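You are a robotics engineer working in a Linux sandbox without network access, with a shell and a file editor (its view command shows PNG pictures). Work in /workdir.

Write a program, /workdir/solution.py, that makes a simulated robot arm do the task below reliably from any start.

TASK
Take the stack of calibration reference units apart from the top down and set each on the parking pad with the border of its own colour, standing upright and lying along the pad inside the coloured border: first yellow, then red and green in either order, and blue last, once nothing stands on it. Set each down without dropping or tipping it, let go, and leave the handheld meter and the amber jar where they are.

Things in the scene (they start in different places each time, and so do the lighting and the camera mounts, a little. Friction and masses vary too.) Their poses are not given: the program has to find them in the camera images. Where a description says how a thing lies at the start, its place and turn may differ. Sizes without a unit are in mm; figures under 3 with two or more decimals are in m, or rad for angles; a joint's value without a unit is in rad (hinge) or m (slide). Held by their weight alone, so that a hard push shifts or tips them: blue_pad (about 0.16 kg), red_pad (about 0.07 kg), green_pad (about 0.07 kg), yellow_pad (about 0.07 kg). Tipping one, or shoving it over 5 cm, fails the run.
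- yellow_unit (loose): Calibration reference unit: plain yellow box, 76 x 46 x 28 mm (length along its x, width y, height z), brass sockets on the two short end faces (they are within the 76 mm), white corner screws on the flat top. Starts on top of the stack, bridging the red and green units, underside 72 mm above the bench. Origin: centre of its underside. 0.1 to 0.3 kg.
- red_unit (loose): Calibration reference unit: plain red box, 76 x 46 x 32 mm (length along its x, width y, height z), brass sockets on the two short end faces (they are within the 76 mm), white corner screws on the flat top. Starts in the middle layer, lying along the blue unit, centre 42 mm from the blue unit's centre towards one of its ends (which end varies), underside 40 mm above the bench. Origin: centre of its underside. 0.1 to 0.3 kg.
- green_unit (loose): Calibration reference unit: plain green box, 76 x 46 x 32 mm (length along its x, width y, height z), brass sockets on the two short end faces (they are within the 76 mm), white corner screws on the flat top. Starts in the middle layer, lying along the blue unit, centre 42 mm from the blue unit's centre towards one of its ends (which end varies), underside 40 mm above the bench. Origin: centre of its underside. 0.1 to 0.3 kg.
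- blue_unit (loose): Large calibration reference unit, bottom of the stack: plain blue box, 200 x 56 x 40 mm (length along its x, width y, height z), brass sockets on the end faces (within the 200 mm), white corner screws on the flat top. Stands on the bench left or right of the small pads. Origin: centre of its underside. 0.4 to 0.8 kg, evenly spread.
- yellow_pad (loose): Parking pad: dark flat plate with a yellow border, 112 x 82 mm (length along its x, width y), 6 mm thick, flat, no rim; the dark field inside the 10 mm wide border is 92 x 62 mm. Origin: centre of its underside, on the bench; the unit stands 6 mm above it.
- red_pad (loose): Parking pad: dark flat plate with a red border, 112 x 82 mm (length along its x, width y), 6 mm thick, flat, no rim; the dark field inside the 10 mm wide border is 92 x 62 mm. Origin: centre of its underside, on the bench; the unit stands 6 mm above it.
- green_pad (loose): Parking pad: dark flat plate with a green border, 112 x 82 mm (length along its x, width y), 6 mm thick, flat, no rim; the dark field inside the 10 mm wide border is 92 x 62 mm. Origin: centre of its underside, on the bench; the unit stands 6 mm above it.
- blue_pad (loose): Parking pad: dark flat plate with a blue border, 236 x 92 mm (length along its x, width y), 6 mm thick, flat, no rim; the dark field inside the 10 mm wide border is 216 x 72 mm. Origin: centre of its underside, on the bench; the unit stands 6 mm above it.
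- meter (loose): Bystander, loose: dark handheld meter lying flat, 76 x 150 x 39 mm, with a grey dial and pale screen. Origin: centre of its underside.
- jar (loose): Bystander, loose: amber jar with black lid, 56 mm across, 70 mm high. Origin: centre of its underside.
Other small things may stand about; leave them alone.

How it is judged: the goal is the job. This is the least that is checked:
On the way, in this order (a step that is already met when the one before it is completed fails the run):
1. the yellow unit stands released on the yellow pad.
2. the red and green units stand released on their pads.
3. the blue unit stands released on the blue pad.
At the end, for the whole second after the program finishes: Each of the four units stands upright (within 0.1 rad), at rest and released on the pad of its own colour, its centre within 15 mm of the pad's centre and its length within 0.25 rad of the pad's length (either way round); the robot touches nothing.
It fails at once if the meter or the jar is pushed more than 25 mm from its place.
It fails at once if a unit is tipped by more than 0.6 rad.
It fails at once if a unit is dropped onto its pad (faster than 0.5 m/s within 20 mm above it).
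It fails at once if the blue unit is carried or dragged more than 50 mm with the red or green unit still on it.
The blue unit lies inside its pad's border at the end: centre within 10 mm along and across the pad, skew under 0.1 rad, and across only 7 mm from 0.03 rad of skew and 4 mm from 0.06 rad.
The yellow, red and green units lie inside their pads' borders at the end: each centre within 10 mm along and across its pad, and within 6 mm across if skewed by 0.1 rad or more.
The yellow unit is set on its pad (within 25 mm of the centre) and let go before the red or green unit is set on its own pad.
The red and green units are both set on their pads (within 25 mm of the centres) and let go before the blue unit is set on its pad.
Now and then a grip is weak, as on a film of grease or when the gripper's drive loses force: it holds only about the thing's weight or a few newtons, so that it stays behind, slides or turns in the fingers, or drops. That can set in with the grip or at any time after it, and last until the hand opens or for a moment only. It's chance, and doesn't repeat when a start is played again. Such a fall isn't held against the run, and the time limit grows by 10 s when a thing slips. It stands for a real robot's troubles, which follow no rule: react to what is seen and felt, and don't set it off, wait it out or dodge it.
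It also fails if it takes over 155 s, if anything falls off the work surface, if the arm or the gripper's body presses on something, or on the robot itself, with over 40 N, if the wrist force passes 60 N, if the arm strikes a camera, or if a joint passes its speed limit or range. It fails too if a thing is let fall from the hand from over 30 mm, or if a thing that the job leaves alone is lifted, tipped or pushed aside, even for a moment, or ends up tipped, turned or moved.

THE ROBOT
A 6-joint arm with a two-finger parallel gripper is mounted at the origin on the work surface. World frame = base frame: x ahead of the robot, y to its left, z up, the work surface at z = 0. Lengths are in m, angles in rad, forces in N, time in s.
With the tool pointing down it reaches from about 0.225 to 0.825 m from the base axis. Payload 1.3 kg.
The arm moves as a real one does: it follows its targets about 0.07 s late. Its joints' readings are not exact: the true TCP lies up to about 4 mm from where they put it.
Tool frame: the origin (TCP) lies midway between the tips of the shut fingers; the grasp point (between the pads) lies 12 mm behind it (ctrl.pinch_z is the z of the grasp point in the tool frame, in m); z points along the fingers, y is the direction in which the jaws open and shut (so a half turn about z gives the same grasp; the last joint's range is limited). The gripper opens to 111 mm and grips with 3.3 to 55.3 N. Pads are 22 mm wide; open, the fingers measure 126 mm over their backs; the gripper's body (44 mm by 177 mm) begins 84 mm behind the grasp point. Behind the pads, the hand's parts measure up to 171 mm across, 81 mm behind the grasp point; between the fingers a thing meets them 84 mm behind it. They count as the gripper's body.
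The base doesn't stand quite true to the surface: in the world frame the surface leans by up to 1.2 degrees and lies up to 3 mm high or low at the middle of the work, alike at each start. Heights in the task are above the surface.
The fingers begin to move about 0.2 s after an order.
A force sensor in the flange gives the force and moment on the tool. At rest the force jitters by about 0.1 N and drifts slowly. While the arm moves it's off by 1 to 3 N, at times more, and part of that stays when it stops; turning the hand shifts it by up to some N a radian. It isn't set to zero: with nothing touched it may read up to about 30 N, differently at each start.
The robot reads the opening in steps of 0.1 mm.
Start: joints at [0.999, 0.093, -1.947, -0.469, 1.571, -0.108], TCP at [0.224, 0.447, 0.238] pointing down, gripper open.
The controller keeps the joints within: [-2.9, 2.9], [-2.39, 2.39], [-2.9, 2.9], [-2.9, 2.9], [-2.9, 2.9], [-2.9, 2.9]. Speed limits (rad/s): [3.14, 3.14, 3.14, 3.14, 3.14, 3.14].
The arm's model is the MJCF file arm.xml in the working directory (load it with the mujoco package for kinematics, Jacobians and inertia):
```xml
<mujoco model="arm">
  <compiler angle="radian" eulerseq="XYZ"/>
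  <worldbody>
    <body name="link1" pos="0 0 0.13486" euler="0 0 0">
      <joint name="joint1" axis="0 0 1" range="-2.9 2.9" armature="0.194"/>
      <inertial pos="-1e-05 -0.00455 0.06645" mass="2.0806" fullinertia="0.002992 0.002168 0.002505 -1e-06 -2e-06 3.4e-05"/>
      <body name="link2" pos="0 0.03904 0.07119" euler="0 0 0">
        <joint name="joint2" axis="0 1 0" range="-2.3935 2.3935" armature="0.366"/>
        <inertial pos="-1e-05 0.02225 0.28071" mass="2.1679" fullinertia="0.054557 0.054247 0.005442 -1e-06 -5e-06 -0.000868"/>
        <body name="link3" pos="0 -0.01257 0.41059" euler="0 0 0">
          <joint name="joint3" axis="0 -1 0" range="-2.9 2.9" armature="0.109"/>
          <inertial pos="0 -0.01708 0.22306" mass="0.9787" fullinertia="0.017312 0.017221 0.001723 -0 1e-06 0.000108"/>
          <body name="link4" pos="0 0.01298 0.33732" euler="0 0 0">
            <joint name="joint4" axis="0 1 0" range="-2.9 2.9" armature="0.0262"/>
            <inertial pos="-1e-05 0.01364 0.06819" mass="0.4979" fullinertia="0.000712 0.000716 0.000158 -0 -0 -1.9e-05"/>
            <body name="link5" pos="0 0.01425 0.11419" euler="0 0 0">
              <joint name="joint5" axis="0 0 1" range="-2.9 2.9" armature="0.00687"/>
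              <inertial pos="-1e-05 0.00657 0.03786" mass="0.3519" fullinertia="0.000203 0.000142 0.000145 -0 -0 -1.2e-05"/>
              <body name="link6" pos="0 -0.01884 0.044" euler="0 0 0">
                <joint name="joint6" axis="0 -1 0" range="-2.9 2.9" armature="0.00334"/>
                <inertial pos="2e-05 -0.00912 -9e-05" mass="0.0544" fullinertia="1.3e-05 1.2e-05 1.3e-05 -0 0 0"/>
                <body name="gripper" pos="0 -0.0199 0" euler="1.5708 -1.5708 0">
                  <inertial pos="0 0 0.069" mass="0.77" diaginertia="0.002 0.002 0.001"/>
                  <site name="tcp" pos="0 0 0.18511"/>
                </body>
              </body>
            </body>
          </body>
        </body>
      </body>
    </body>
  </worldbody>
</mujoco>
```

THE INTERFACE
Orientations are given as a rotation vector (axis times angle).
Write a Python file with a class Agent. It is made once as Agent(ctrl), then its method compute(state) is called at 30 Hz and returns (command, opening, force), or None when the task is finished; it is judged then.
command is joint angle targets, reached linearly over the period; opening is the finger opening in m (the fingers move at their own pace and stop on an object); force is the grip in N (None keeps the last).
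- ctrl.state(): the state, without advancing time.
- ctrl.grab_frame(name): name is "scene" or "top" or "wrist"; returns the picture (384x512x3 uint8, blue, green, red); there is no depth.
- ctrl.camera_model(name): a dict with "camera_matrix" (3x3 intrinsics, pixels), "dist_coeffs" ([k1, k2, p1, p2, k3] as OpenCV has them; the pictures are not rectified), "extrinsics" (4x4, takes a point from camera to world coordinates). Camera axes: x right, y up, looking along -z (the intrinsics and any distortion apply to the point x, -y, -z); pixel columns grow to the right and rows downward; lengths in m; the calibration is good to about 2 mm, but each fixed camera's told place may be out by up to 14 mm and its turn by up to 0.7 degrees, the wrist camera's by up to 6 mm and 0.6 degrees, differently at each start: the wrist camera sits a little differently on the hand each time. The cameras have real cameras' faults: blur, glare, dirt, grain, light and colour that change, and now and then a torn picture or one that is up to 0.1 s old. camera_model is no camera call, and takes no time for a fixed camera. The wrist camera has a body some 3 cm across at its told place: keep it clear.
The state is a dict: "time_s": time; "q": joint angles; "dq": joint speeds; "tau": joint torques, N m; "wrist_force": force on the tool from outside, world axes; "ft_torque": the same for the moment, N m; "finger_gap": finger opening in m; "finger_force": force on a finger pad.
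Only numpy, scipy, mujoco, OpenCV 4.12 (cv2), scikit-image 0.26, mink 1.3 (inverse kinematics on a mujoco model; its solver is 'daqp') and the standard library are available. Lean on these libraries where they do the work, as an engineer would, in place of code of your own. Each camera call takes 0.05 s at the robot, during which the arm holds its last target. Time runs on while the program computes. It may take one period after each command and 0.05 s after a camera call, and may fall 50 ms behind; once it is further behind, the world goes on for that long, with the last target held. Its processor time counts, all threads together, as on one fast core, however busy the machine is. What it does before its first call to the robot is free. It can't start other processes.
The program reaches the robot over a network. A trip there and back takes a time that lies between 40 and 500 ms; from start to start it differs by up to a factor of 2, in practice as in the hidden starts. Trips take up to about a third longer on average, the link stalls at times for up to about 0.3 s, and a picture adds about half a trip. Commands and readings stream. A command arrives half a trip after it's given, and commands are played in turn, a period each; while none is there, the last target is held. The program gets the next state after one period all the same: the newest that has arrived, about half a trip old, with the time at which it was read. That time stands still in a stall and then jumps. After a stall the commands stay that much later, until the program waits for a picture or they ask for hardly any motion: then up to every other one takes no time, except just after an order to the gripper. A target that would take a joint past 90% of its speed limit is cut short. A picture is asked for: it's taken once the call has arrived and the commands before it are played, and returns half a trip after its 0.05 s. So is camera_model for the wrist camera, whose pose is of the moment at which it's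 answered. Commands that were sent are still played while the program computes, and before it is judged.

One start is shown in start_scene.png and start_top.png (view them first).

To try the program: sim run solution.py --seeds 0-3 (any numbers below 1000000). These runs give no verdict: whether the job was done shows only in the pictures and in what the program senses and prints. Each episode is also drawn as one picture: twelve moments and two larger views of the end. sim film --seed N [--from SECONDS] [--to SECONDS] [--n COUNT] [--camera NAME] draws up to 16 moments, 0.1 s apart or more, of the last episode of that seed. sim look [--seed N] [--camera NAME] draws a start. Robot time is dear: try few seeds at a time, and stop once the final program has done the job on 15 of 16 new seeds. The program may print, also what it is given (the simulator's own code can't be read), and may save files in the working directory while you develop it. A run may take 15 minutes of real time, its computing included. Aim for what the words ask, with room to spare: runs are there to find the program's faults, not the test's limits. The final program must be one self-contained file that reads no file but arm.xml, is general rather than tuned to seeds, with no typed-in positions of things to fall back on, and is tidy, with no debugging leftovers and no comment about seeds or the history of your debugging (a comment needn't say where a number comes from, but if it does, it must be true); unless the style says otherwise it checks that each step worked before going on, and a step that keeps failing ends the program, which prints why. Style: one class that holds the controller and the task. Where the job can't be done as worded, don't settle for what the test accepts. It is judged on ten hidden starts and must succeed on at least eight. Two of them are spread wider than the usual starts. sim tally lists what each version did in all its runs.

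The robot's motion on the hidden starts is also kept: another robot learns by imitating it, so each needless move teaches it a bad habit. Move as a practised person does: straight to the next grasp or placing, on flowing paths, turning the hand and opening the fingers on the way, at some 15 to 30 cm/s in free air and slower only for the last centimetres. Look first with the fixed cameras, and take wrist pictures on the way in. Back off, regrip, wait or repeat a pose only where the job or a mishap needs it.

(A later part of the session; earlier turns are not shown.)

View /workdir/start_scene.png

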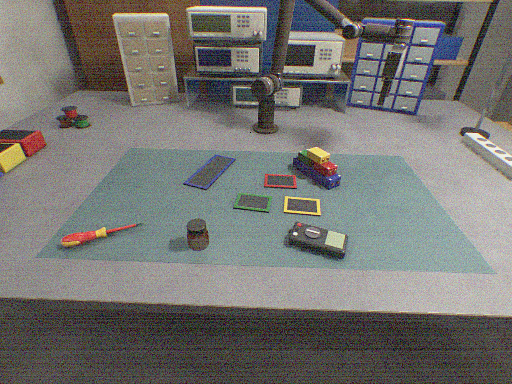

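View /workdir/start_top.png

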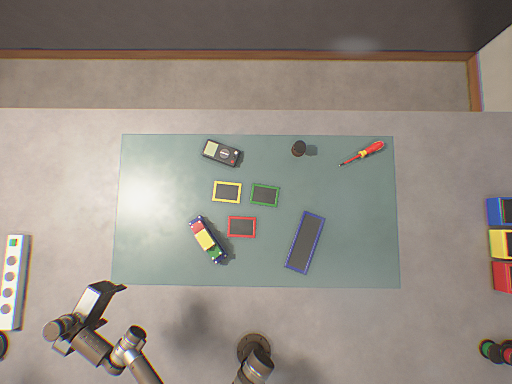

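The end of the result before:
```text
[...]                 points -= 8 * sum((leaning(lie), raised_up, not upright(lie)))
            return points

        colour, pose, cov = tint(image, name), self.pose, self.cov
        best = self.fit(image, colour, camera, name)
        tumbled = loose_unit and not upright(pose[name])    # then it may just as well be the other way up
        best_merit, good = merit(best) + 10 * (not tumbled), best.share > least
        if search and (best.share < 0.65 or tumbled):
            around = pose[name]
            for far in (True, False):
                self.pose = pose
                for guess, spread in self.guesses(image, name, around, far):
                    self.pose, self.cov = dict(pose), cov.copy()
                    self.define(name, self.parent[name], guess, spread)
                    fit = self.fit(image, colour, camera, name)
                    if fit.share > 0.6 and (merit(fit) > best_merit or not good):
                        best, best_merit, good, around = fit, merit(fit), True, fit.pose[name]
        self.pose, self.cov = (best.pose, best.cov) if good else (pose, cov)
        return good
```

```bash
cd /workdir && sim run solution.py --seeds 1012-1015 2>&1 | tail -60; sed -n 312,595p solution.py
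```

```text
seed 1012: ran (42.6 s, 0.34 s of it while the program computed)
  peaks (forces smoothed over 0.04 s; joint_speed as a share of its limit): {'wrist_N': 10.36, 'joint_speed': 0.43}
  printed:
    All four units stand inside the borders of their pads.
seed 1013: ran (40.99 s, 0.36 s of it while the program computed)
  peaks (forces smoothed over 0.04 s; joint_speed as a share of its limit): {'wrist_N': 10.7, 'joint_speed': 0.4}
  printed:
    All four units stand inside the borders of their pads.
seed 1014: ran (44.24 s, 0.35 s of it while the program computed)
  peaks (forces smoothed over 0.04 s; joint_speed as a share of its limit): {'wrist_N': 8.13, 'joint_speed': 0.25}
  printed:
    The grip is weak; gripping again.
    All four units stand inside the borders of their pads.
seed 1015: ran (44.48 s, 0.31 s of it while the program computed)
  peaks (forces smoothed over 0.04 s; joint_speed as a share of its limit): {'wrist_N': 13.04, 'joint_speed': 0.47}
  printed:
    All four units stand inside the borders of their pads.
seed 1012 drawn, picture: /workdir/pics/film_44_1012.png
seed 1013 drawn, picture: /workdir/pics/film_44_1013.png
seed 1014 drawn, picture: /workdir/pics/film_44_1014.png
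seed 1015 drawn, picture: /workdir/pics/film_44_1015.png
4 run

    def park_all(self):
        """Park the units from the top down; one that is knocked off its pad gets another turn."""
        tries = Counter()
        while len(self.done) < len(UNIT_SIZE):
            unit = next(name for name in UNIT_SIZE if name not in self.done)
            while unit not in self.done:
                tries[unit] += 1
                trouble = yield from self.approach(unit)
                if not trouble and not self.parked(unit):
                    trouble = (yield from self.pick(unit)) or (yield from self.place(unit))
                if not trouble:
                    self.done.add(unit)
                elif tries[unit] >= MAX_TRIES:
                    raise RuntimeError(f"the {unit} unit {trouble}, on try {tries[unit]}")
                else:
                    print(f"The {unit} unit {trouble}; looking for it again.")
                    yield from self.recover(unit)
            self.done -= {name for name in self.shaken if not self.parked(name)}

    def approach(self, unit):
        """Bring the open hand above the unit and look at it. Returns what went wrong, if anything."""
        expected = self.relative("bench", unit)[:3, 3]
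        yield from self.rise(CLEAR_HEIGHT)
        self.plan_grasp(unit)
        for _ in range(3):
            hover = self.grasp_point(unit, UNIT_SIZE[unit][2] + 0.018)
            yield from self.arc_to(hover, max(CLEAR_HEIGHT, hover[2] + 0.025))
            self.loosen(unit, (0.002, 0.002, 0, 0, 0, 0.02))
            if not self.look(unit):
                return "is not to be seen where it was"
            if unit not in self.shaken and np.linalg.norm(self.relative("bench", unit)[:3, 3] - expected) > 0.025:
                return "has fallen from where it stood"
            self.plan_grasp(unit)
            if abs(self.grasp_point(unit)[3:] - hover[3:]).max() < 0.4:
                return None
        return "looks different from every side"

    def grasp_point(self, unit, standoff=0.0):
        return self.waypoint(self.aim(unit) @ self.grasp @ frame((0, 0, standoff)))

    def pick(self, unit):
        """Reach down round the unit, grip it and begin to lift. Returns what went wrong, if anything."""
        self.grip = 45.0 if unit == "blue" else 25.0
        self.source = self.relative("bench", unit)
        above, target = self.grasp_point(unit, UNIT_SIZE[unit][2] + 0.004), self.grasp_point(unit)
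        unloaded = self.state["wrist_force"][2]
        speed = WARY_SPEED if unit in self.shaken else CLOSE_SPEED
        for leg in (self.move(above, CLOSE_SPEED), self.move(target, speed), self.wait(9)):
            if not (yield from self.unless(lambda: min(self.forces) > unloaded + 8, leg)):
                self.halt()
                return "could not be reached, as the fingers met something"
        if not (yield from self.grip_and_lift(target)):
            return "could not be gripped firmly"
        self.define(unit, "hand", np.linalg.inv(hand_pose(target)) @ self.aim(unit), SEAT_SPREAD)
        return None

    def grip_and_lift(self, target):
        """Close the jaws and lift. If the grip is felt to give as the lift begins, grip again on the spot."""
        def giving():
            return self.weak() and self.smoothed()[2] < target[2] + 0.015

        for _ in range(3):
            self.opening = 0.0
            firm = not (yield from self.unless(lambda: not self.weak(), self.wait(RATE * 3 // 2)))
            if self.empty():
                return False
            if firm and (yield from self.unless(giving, self.rise(max(target[2] + 0.05, CLEAR_HEIGHT)))):
                return True
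            print("The grip is weak; gripping again.")
            self.halt()
            yield from self.move(target, VERTICAL_SPEED)
            yield from self.wait(5)
            self.opening = self.width + JAW_SLACK / 2
            yield from self.unless(lambda: self.state["finger_gap"] > self.width + 0.003, self.wait(RATE))
        return False

    def plan_grasp(self, unit):
        """Choose where to grip the unit and how to lay it down, and open the jaws to suit.

        The jaws close across the middle of the unit, unless a fall calls for another grip. A unit
        that has tumbled is turned about the jaws' axis by up to a quarter turn, half of which the
        hand leans for picking it up and half for setting it down. If that is not enough, it is set
        down on its side or on end, to be gripped again.
        """
        size, pose, options = UNIT_SIZE[unit], self.relative("bench", unit), []
        clearance = TIP_CLEARANCE + PAD_HEIGHT / 2 * (unit in self.shaken)    # it may lie next to a pad
        for width, length, yaw, roll in ((size[1], size[0], 0, 0), (size[0], size[1], np.pi / 2, 0),
                                         (size[2], 0, np.pi / 2, np.pi / 2)):
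            across = frame(angles=(yaw, 0, roll))    # its y is the jaws' axis, its z is to end up vertical
            vertical = (pose @ across)[2, :3]
            if width + JAW_SLACK > MAX_OPENING or abs(vertical[1]) > 0.72:
                continue
            tumble = np.arctan2(vertical[0], vertical[2])
            left = np.sign(tumble) * np.pi / 2 if abs(tumble) > 1.8 else 0.0
            rest = frame(angles=(yaw, -left, 0)) @ across.T
            depth = max(0, size[2] / 2 - clearance - FINGER_HALF_WIDTH * np.sin(abs(tumble - left) / 2))
            for aside, slack in product((0, -0.1, 0.1, -0.2, 0.2), (JAW_SLACK, JAW_SLACK / 2)):
                grasp = across @ frame((aside * length, 0, 0), (0, (tumble + left) / 2, 0)) @ frame((0, 0, -depth))
                cost = 1.5 * abs(vertical[1]) + 10 * (width - slack) + abs(aside) + abs(rest[2, 0]) - rest[2, 2]
                options.append((cost, grasp, width, slack, rest))
        if not options:
            raise RuntimeError(f"the {unit} unit lies so that the jaws cannot grip it")
        options.sort(key=lambda option: option[0])
        free = (option for option in options if not self.clashes(unit, pose @ option[1] @ DOWN, option[2] + option[3]))
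        _, self.grasp, self.width, slack, self.rest = next(free, options[0])
        self.opening = self.width + slack

    def clashes(self, unit, hand, gap):
        """Whether the opened fingers would run into another unit."""
        tips = np.array(list(product(np.linspace(-1, 1, 3) * (FINGER_HALF_WIDTH + 0.002),
                                     (-gap / 2 - 0.01, -gap / 2, gap / 2, gap / 2 + 0.01), (0,))))
        for other in UNIT_SIZE.keys() - {unit}:
            into = self.relative(other, "bench") @ hand
            if crosses_box(apply(into, tips - (0, 0, 0.09)), apply(into, tips), UNIT_SIZE[other] / 2).any():
                return True
        return False

    def place(self, unit):
        """Carry the unit to its pad, look, set it down and check it. Returns what went wrong, if anything."""
        pad, size = unit + "_pad", UNIT_SIZE[unit]
        long_unit = unit == "blue"

        def landing():
            resting = self.aim(pad) @ frame((0, 0, abs(self.rest[2, :3]) @ size / 2))
            # As the pad takes the unit's weight, the arm gives way outwards.
            resting[:2, 3] *= 1 - (0.0025 if long_unit else 0.0012) / np.linalg.norm(resting[:2, 3])
            return self.waypoint(resting, self.rest @ np.linalg.inv(self.pose[unit]) @ DOWN)

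        # From straight above the long unit would hide its pad, so it stops a little to one side.
        target = landing()
        aside = apply(frame(angles=(target[3], 0, 0)), np.array([-0.008, -0.008, 0]) * long_unit)
        hover = raised(target, LOOK_HEIGHT) + np.r_[aside, 0, 0, 0]
        if not (yield from self.unless(self.empty, self.arc_to(hover, target[2] + CLEAR_HEIGHT - PAD_HEIGHT))):
            return "slipped out of the fingers"
        self.loosen(pad, (0.001, 0.001, 0, 0, 0, 0.005))
        if not self.look(unit, pad) and not self.empty():
            print(f"The {unit} unit or its pad is hard to see; setting it down by the earlier pictures.")

        target = landing()
        yield from self.touch_down(target)
        if self.empty():
            return "slipped out of the fingers"
        self.source = np.linalg.inv(self.aim("bench")) @ hand_pose(target) @ self.pose[unit]
        self.define(unit, "bench", self.source, (0.003, 0.003, 0.0005, 0.003, 0.003, 0.03))
        self.opening = self.width + JAW_SLACK
        yield from self.wait(10)
        if long_unit:    # only from higher up does it fit into the picture
            yield from self.rise(CLEAR_HEIGHT + 0.02)
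            yield from self.settle()
        if not (self.look(pad, unit) and self.parked(unit)):
            return "does not stand inside its pad's border yet"
        return None

    def touch_down(self, target):
        """Lower the held unit until the wrist feels it stand, or it is gone."""
        unloaded = self.state["wrist_force"][2]

        def over():
            # Well above the pad it takes more force to be believed, lest sensor noise cause a drop.
            touch = 3 if self.tcp()[2, 3] < target[2] + 0.005 else 7
            return self.empty() or min(self.forces) > unloaded + touch

        for leg in (self.move(raised(target, 0.018), CLOSE_SPEED), self.move(raised(target, -0.0015), WARY_SPEED),
                    self.settle(), self.move(raised(target, -0.015), TOUCH_SPEED)):
            if not (yield from self.unless(over, leg)):
                break
        self.halt()

    def recover(self, unit):
        """Let go, and find the unit again from above, along with whatever it may have knocked."""
        spot = self.tcp()[:3, 3]
        self.opening = self.width + JAW_SLACK
        if self.parent[unit] == "hand":
            self.define(unit, "bench", self.source, (0.005, 0.005, 0.001, 0.01, 0.01, 0.1))
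            if np.linalg.norm(spot[:2] - self.aim(unit)[:2, 3]) < 0.025 and unit not in self.shaken:
                return    # it seems to have stayed behind, which the picture on the way in will show
        for name in (*PAD_SIZE, *UNIT_SIZE):
            if name == unit or np.linalg.norm(self.aim(name)[:2, 3] - spot[:2]) < 0.2:
                self.loosen(name, (0.005, 0.005, 0, 0, 0, 0.06))
                self.shaken |= {name} & UNIT_SIZE.keys()
        yield from self.rise(CLEAR_HEIGHT)
        self.opening = MAX_OPENING
        for height in (0.17, 0.32):
            yield from self.arc_to(np.r_[spot[:2], height, self.trail[-1][3], 0, 0], height + 0.01)
            if self.look(unit):
                break
        else:
            raise RuntimeError(f"the {unit} unit cannot be found")
        if self.parked(unit):
            self.done.add(unit)

    def empty(self):
        return abs(self.state["finger_gap"] - self.width) > 0.007

    def weak(self):
        return self.state["finger_force"] < 0.8 * self.grip

    def parked(self, unit):
        """Whether the unit stands upright on its pad with all its corners inside the border."""
        pad = unit + "_pad"
        corners = apply(self.relative(pad, unit), CORNERS[CORNERS[:, 2] < 0] * UNIT_SIZE[unit] / 2)
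        return (abs(corners) < (*(np.array(PAD_SIZE[pad]) / 2 - BORDER - 0.001), 0.008)).all()

    # ---- Moving ----

    def tcp(self):
        self.probe.update(self.state["q"])
        return self.probe.get_transform_frame_to_world("tcp", "site").as_matrix()

    def smoothed(self):
        return self.window @ np.array(self.trail)

    def waypoint(self, goal, offset=np.eye(4)):
        """The point for goal @ offset, with goal either way round, whichever turns the wrist less."""
        options = []
        for half_turn in (0, np.pi):
            point = as_point(goal @ frame(angles=(half_turn, 0, 0)) @ offset)
            bearing = np.arctan2(point[1], point[0])
            twist = wrap(point[3] - bearing)
            point[3] = bearing + twist
            # A last correction may go a little past the limit, rather than cost a half turn.
            limit = MAX_WRIST_TURN + 0.3 * (np.linalg.norm(point[:2] - self.trail[-1][:2]) < 0.04)
            options.append((abs(point[3] - self.trail[-1][3]) + 50 * max(0, abs(twist) - limit), point))
        return min(options, key=lambda option: option[0])[1]

    def move(self, goal, speed):
        start = self.trail[-1]
        duration = max(np.linalg.norm(goal[:3] - start[:3]) / speed, abs(goal[3:] - start[3:]).max() / TURN_SPEED)
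        for point in np.linspace(start, goal, round(duration * RATE) + 2)[1:]:
            self.trail.append(point)
            yield

    def rise(self, height):
        if height > self.trail[-1][2]:
            yield from self.move(np.r_[self.trail[-1][:2], height, self.trail[-1][3:]], VERTICAL_SPEED)

    def arc_to(self, goal, height):
        """Cross over at a height and come to rest at the goal from above."""
        yield from self.move(np.r_[goal[:2], height, goal[3:]], FREE_SPEED)
        yield from self.move(goal, VERTICAL_SPEED)
        yield from self.settle()

    def wait(self, periods):
        for _ in range(periods):
            self.trail.append(self.trail[-1])
            yield

    def settle(self):
        yield from self.wait(SMOOTHING)

    def halt(self):
        """Stop on a contact, at the height at which it was felt."""
        point = self.smoothed()
        point[2] = max(point[2], min(self.tcp()[2, 3], point[2] + 0.01))
        self.trail.extend([point] * SMOOTHING)

    @staticmethod
    def unless(alarm, motion):
        """Run a motion until the alarm is raised. True if it ran to its end."""
        for _ in motion:
            yield
            if alarm():
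                return False
        return True

    # ---- The tree of frames ----

    @staticmethod
    def block(name):
        start = 6 * FRAMES.index(name)
        return slice(start, start + 6)

    def define(self, name, parent, pose, spread):
        """Start a frame afresh; spread holds standard deviations along and about its parent's axes."""
        self.pose[name], self.parent[name] = pose, parent
        self.cov[self.block(name), :] = self.cov[:, self.block(name)] = 0
        self.loosen(name, spread)

    def loosen(self, name, spread):
        root = np.kron(np.eye(2), self.pose[name][:3, :3].T) * spread
        self.cov[self.block(name), self.block(name)] += root @ root.T

    def chain(self, name):
```

```bash
cd /workdir && python -c "
import cv2,glob,numpy as np
fs=[sorted(glob.glob(f'pics/film_*_{s}.png'))[-1] for s in range(1000,1016)]
print(fs)
ims=[cv2.imread(f) for f in fs]
print(ims[0].shape)
for k in range(4):
    c=[i[675:,600:] for i in ims[4*k:4*k+4]]
    c=[cv2.resize(x,None,fx=1.4,fy=1.4,interpolation=cv2.INTER_CUBIC) for x in c]
    cv2.imwrite(f'pics/end{k}.png',np.vstack([np.hstack(c[:2]),np.hstack(c[2:])]))
"; sim tally | tail -30
```

View /workdir/pics/end0.png

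```text
['pics/film_32_1000.png', 'pics/film_32_1001.png', 'pics/film_32_1002.png', 'pics/film_32_1003.png', 'pics/film_36_1004.png', 'pics/film_36_1005.png', 'pics/film_36_1006.png', 'pics/film_36_1007.png', 'pics/film_40_1008.png', 'pics/film_40_1009.png', 'pics/film_40_1010.png', 'pics/film_40_1011.png', 'pics/film_44_1012.png', 'pics/film_44_1013.png', 'pics/film_44_1014.png', 'pics/film_44_1015.png']
(1125, 1200, 3)
version 1, dev/probe.py: 2 runs, on seeds 0-1; peak wrist force 1 N, highest fall 0 mm, largest shift of a thing to be left alone 0 mm
version 2, dev/hover.py: 3 runs, on seeds 0-2; peak wrist force 2 N, highest fall 0 mm, largest shift of a thing to be left alone 0 mm
version 3, dev/t.py: 2 runs, on seeds 0-1; peak wrist force 13 N, highest fall 0 mm, largest shift of a thing to be left alone 0 mm
version 4, dev/t.py: 3 runs, on seeds 0-2; peak wrist force 13 N, highest fall 0 mm, largest shift of a thing to be left alone 0 mm
version 5, dev/t.py: 4 runs, on seeds 1-4; peak wrist force 16 N, highest fall 0 mm, largest shift of a thing to be left alone 0 mm
version 6, dev/t.py: 6 runs, on seeds 4-9; peak wrist force 15 N, highest fall 1 mm, largest shift of a thing to be left alone 0 mm
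version 7, dev/t.py: 3 runs, on seeds 10-12; peak wrist force 20 N, highest fall 82 mm, largest shift of a thing to be left alone 0 mm
version 8, dev/t.py: 3 runs, on seeds 11-13; peak wrist force 10 N, highest fall 79 mm, largest shift of a thing to be left alone 0 mm
version 9, dev/t.py: 2 runs, on seeds 14-15; peak wrist force 13 N, highest fall 0 mm, largest shift of a thing to be left alone 0 mm
version 10, solution.py as it stands: 16 runs, on seeds 1000-1015; peak wrist force 14 N, highest fall 0 mm, largest shift of a thing to be left alone 0 mm
```

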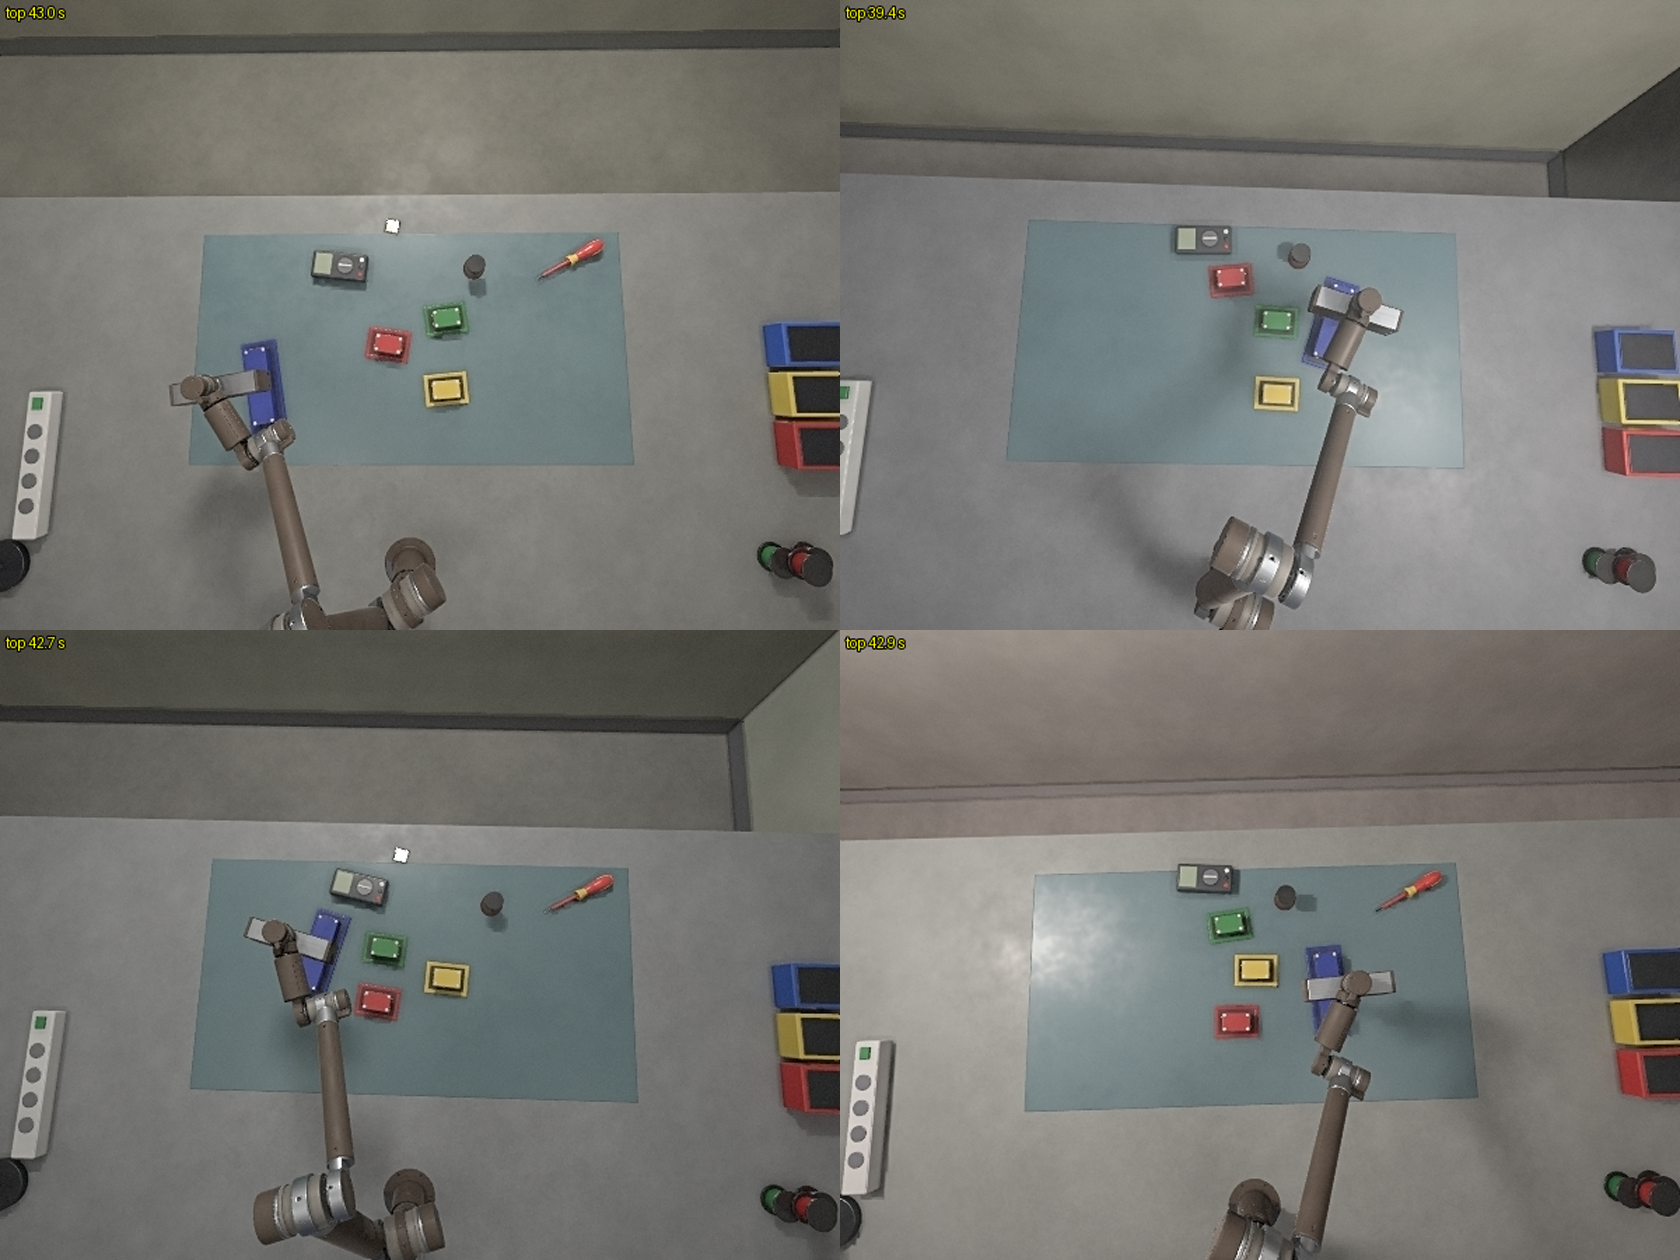

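```bash
cd /workdir && python -c "
import cv2,glob,numpy as np
fs=[sorted(glob.glob(f'pics/film_*_{s}.png'))[-1] for s in range(1000,1016)]
ims=[cv2.imread(f) for f in fs]
c=[cv2.resize(i[675+140:675+350,600+110:600+470],None,fx=1.65,fy=1.65,interpolation=cv2.INTER_CUBIC) for i in ims[4:]]
cv2.imwrite('pics/endtop.png',np.vstack([np.hstack(c[3*k:3*k+3]) for k in range(4)]))
c=[cv2.resize(i[675:,:600],None,fx=.75,fy=.75,interpolation=cv2.INTER_AREA) for i in ims]
cv2.imwrite('pics/endwrist.png',np.vstack([np.hstack(c[4*k:4*k+4]) for k in range(4)]))
"
```

View /workdir/pics/endtop.png

View /workdir/pics/endwrist.png

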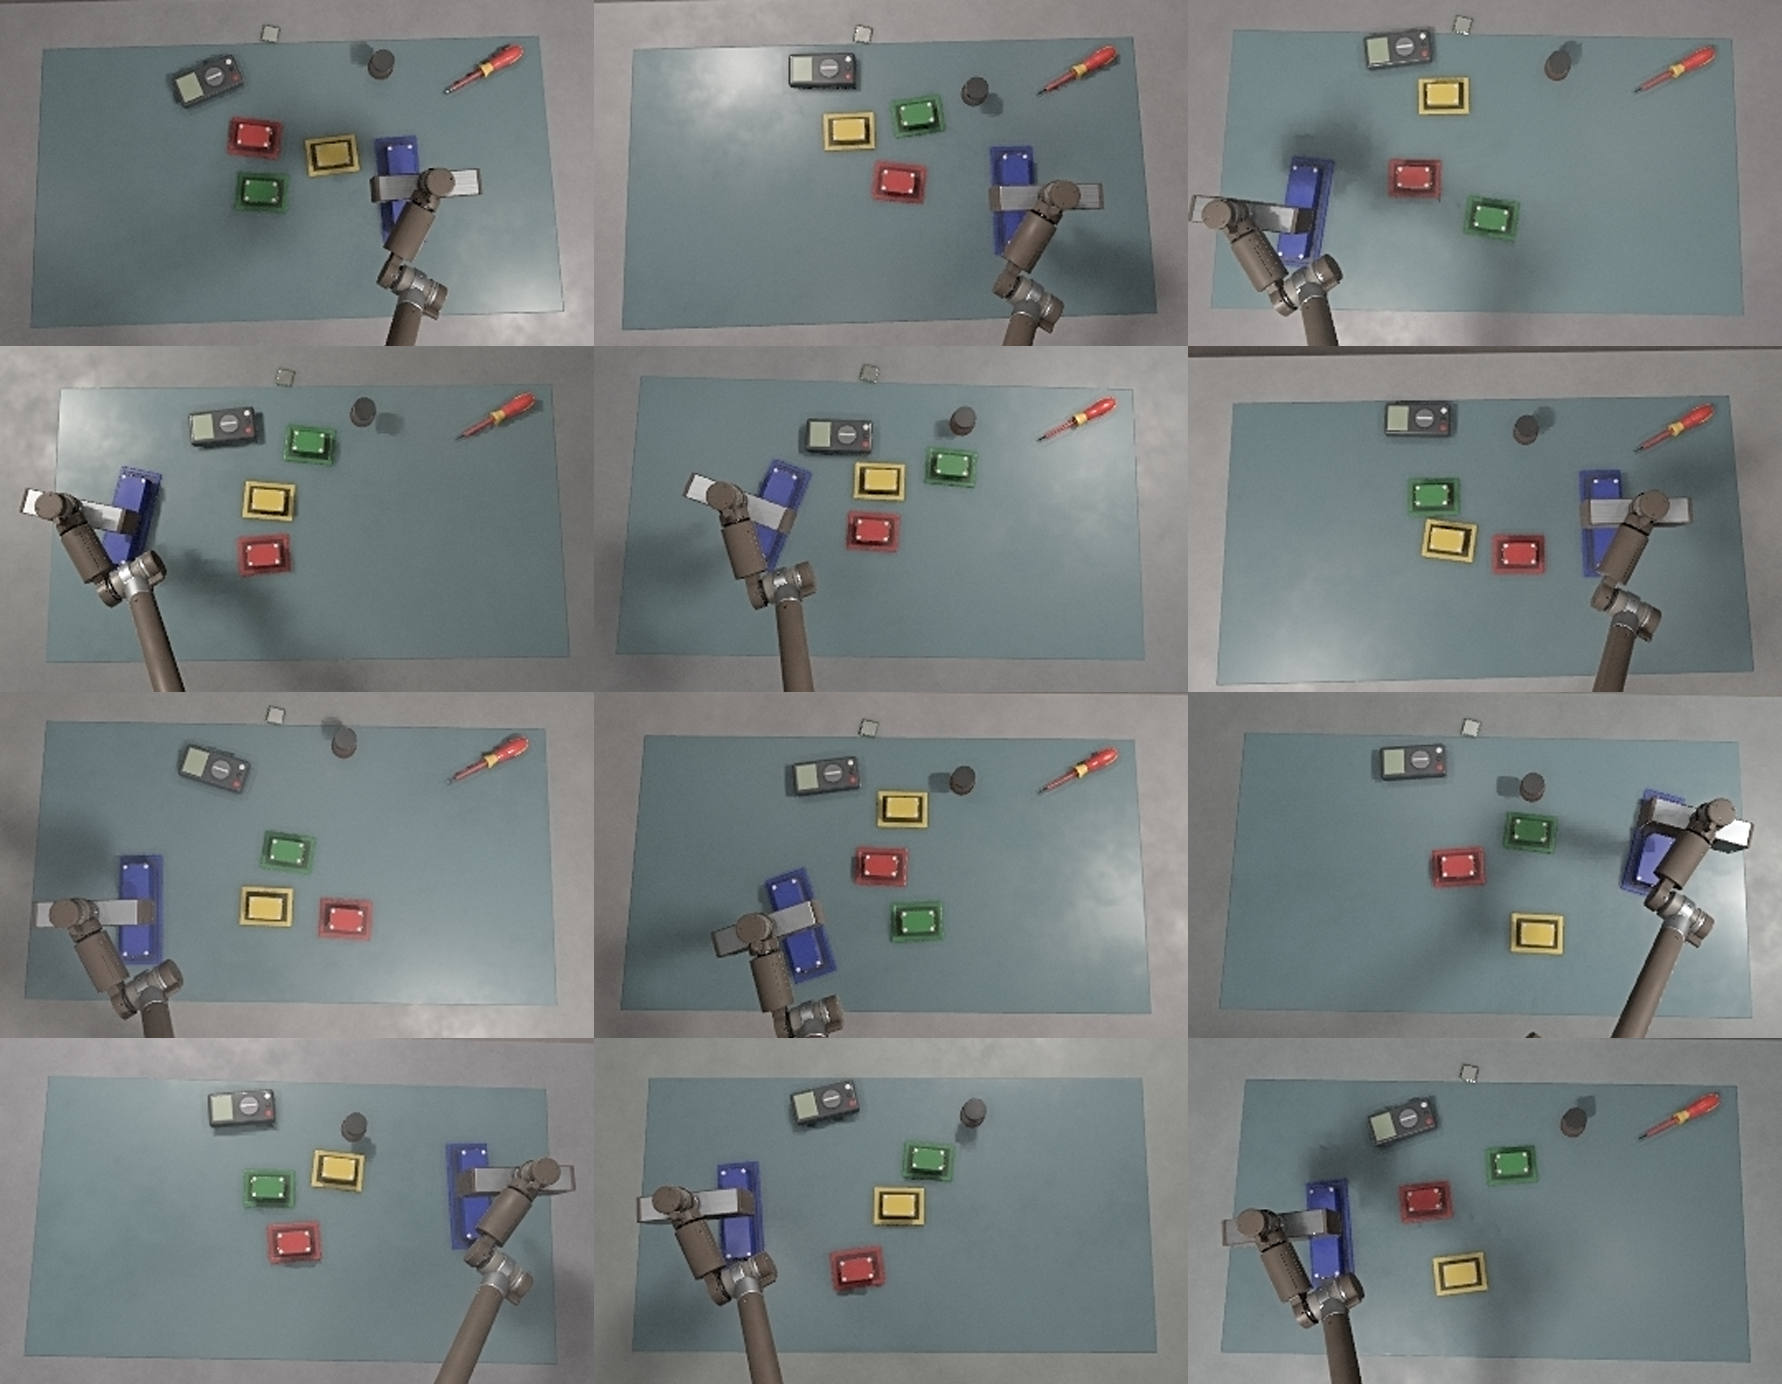

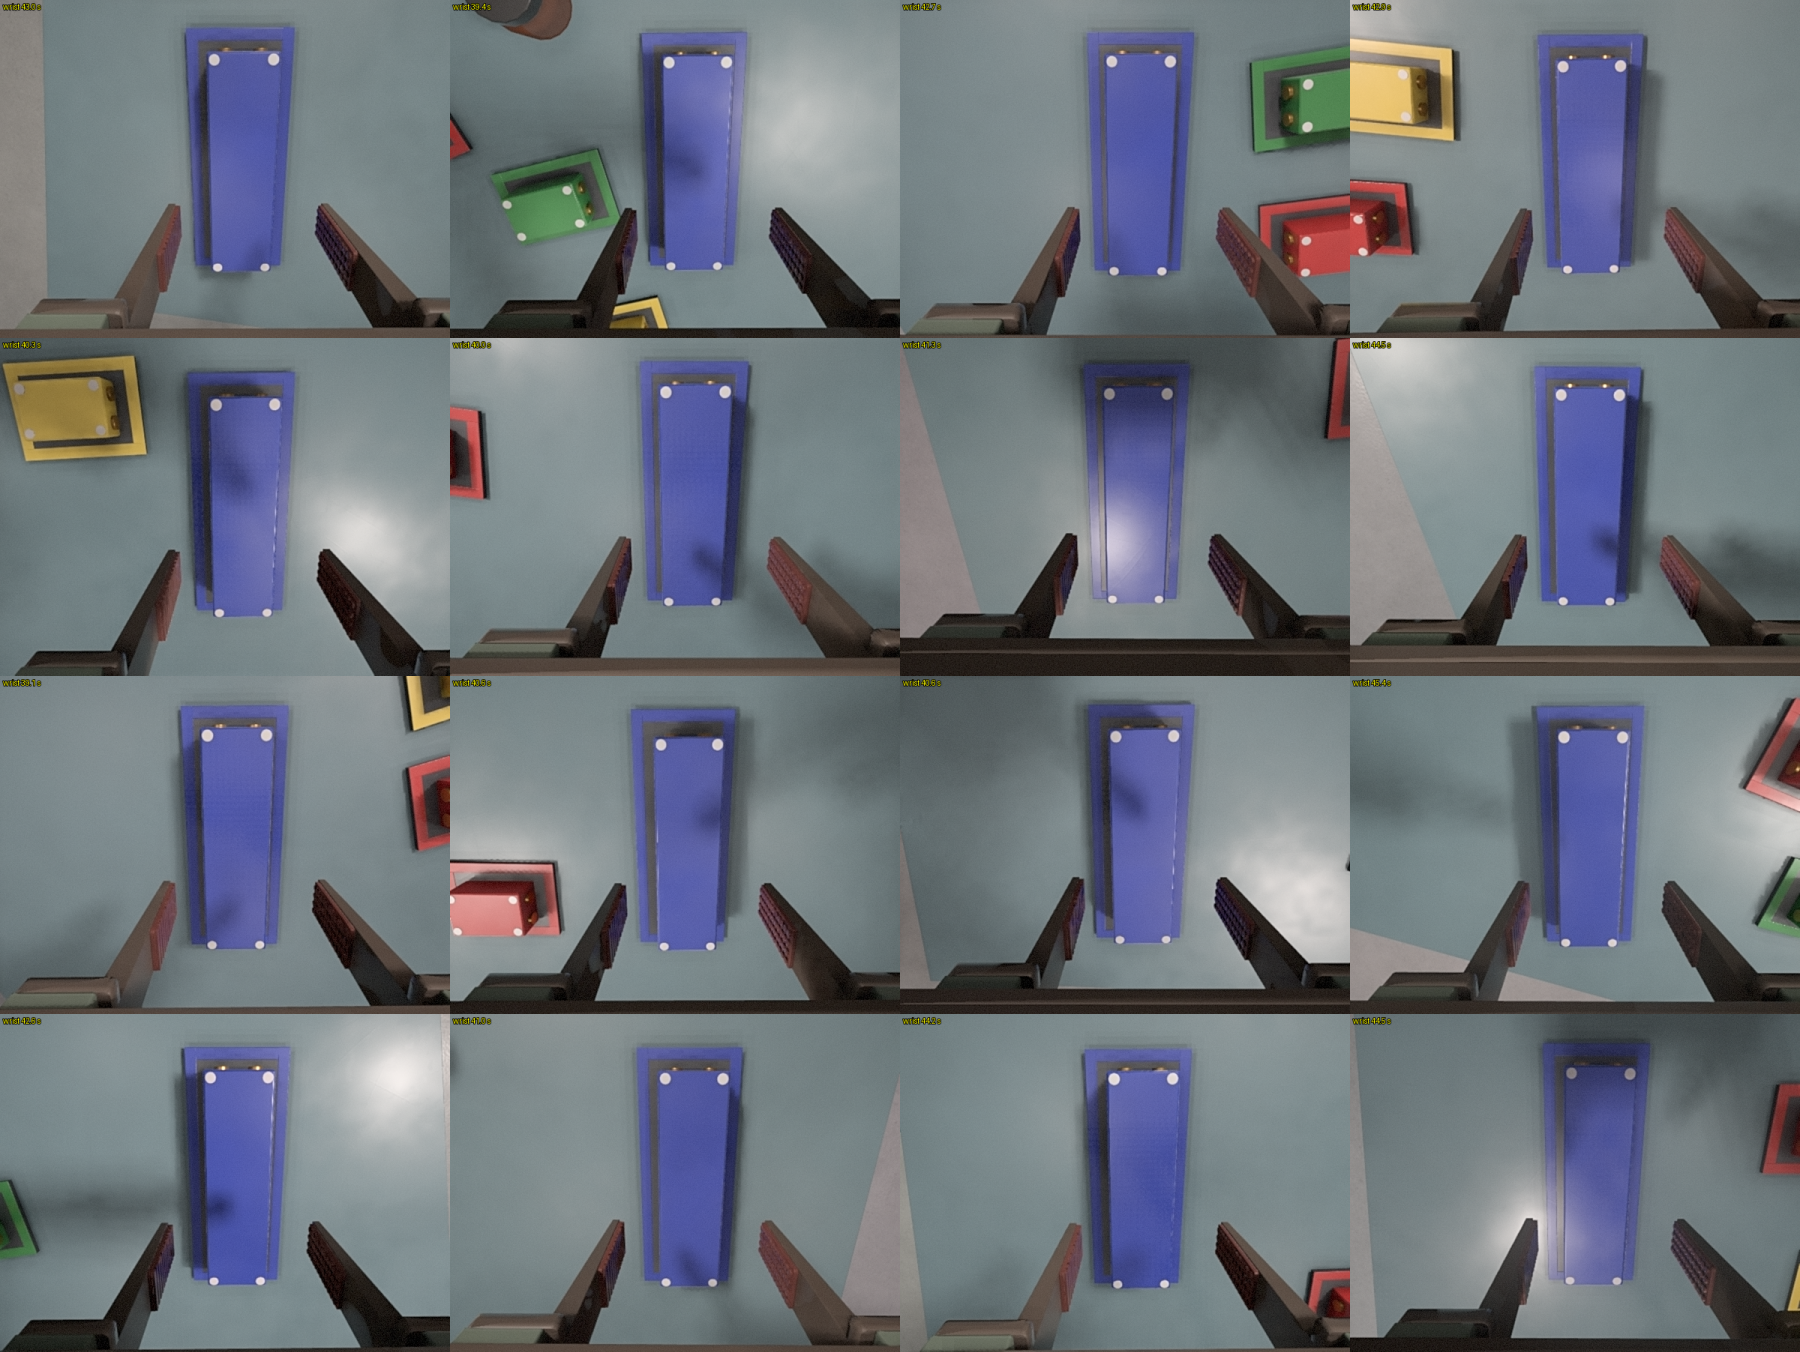

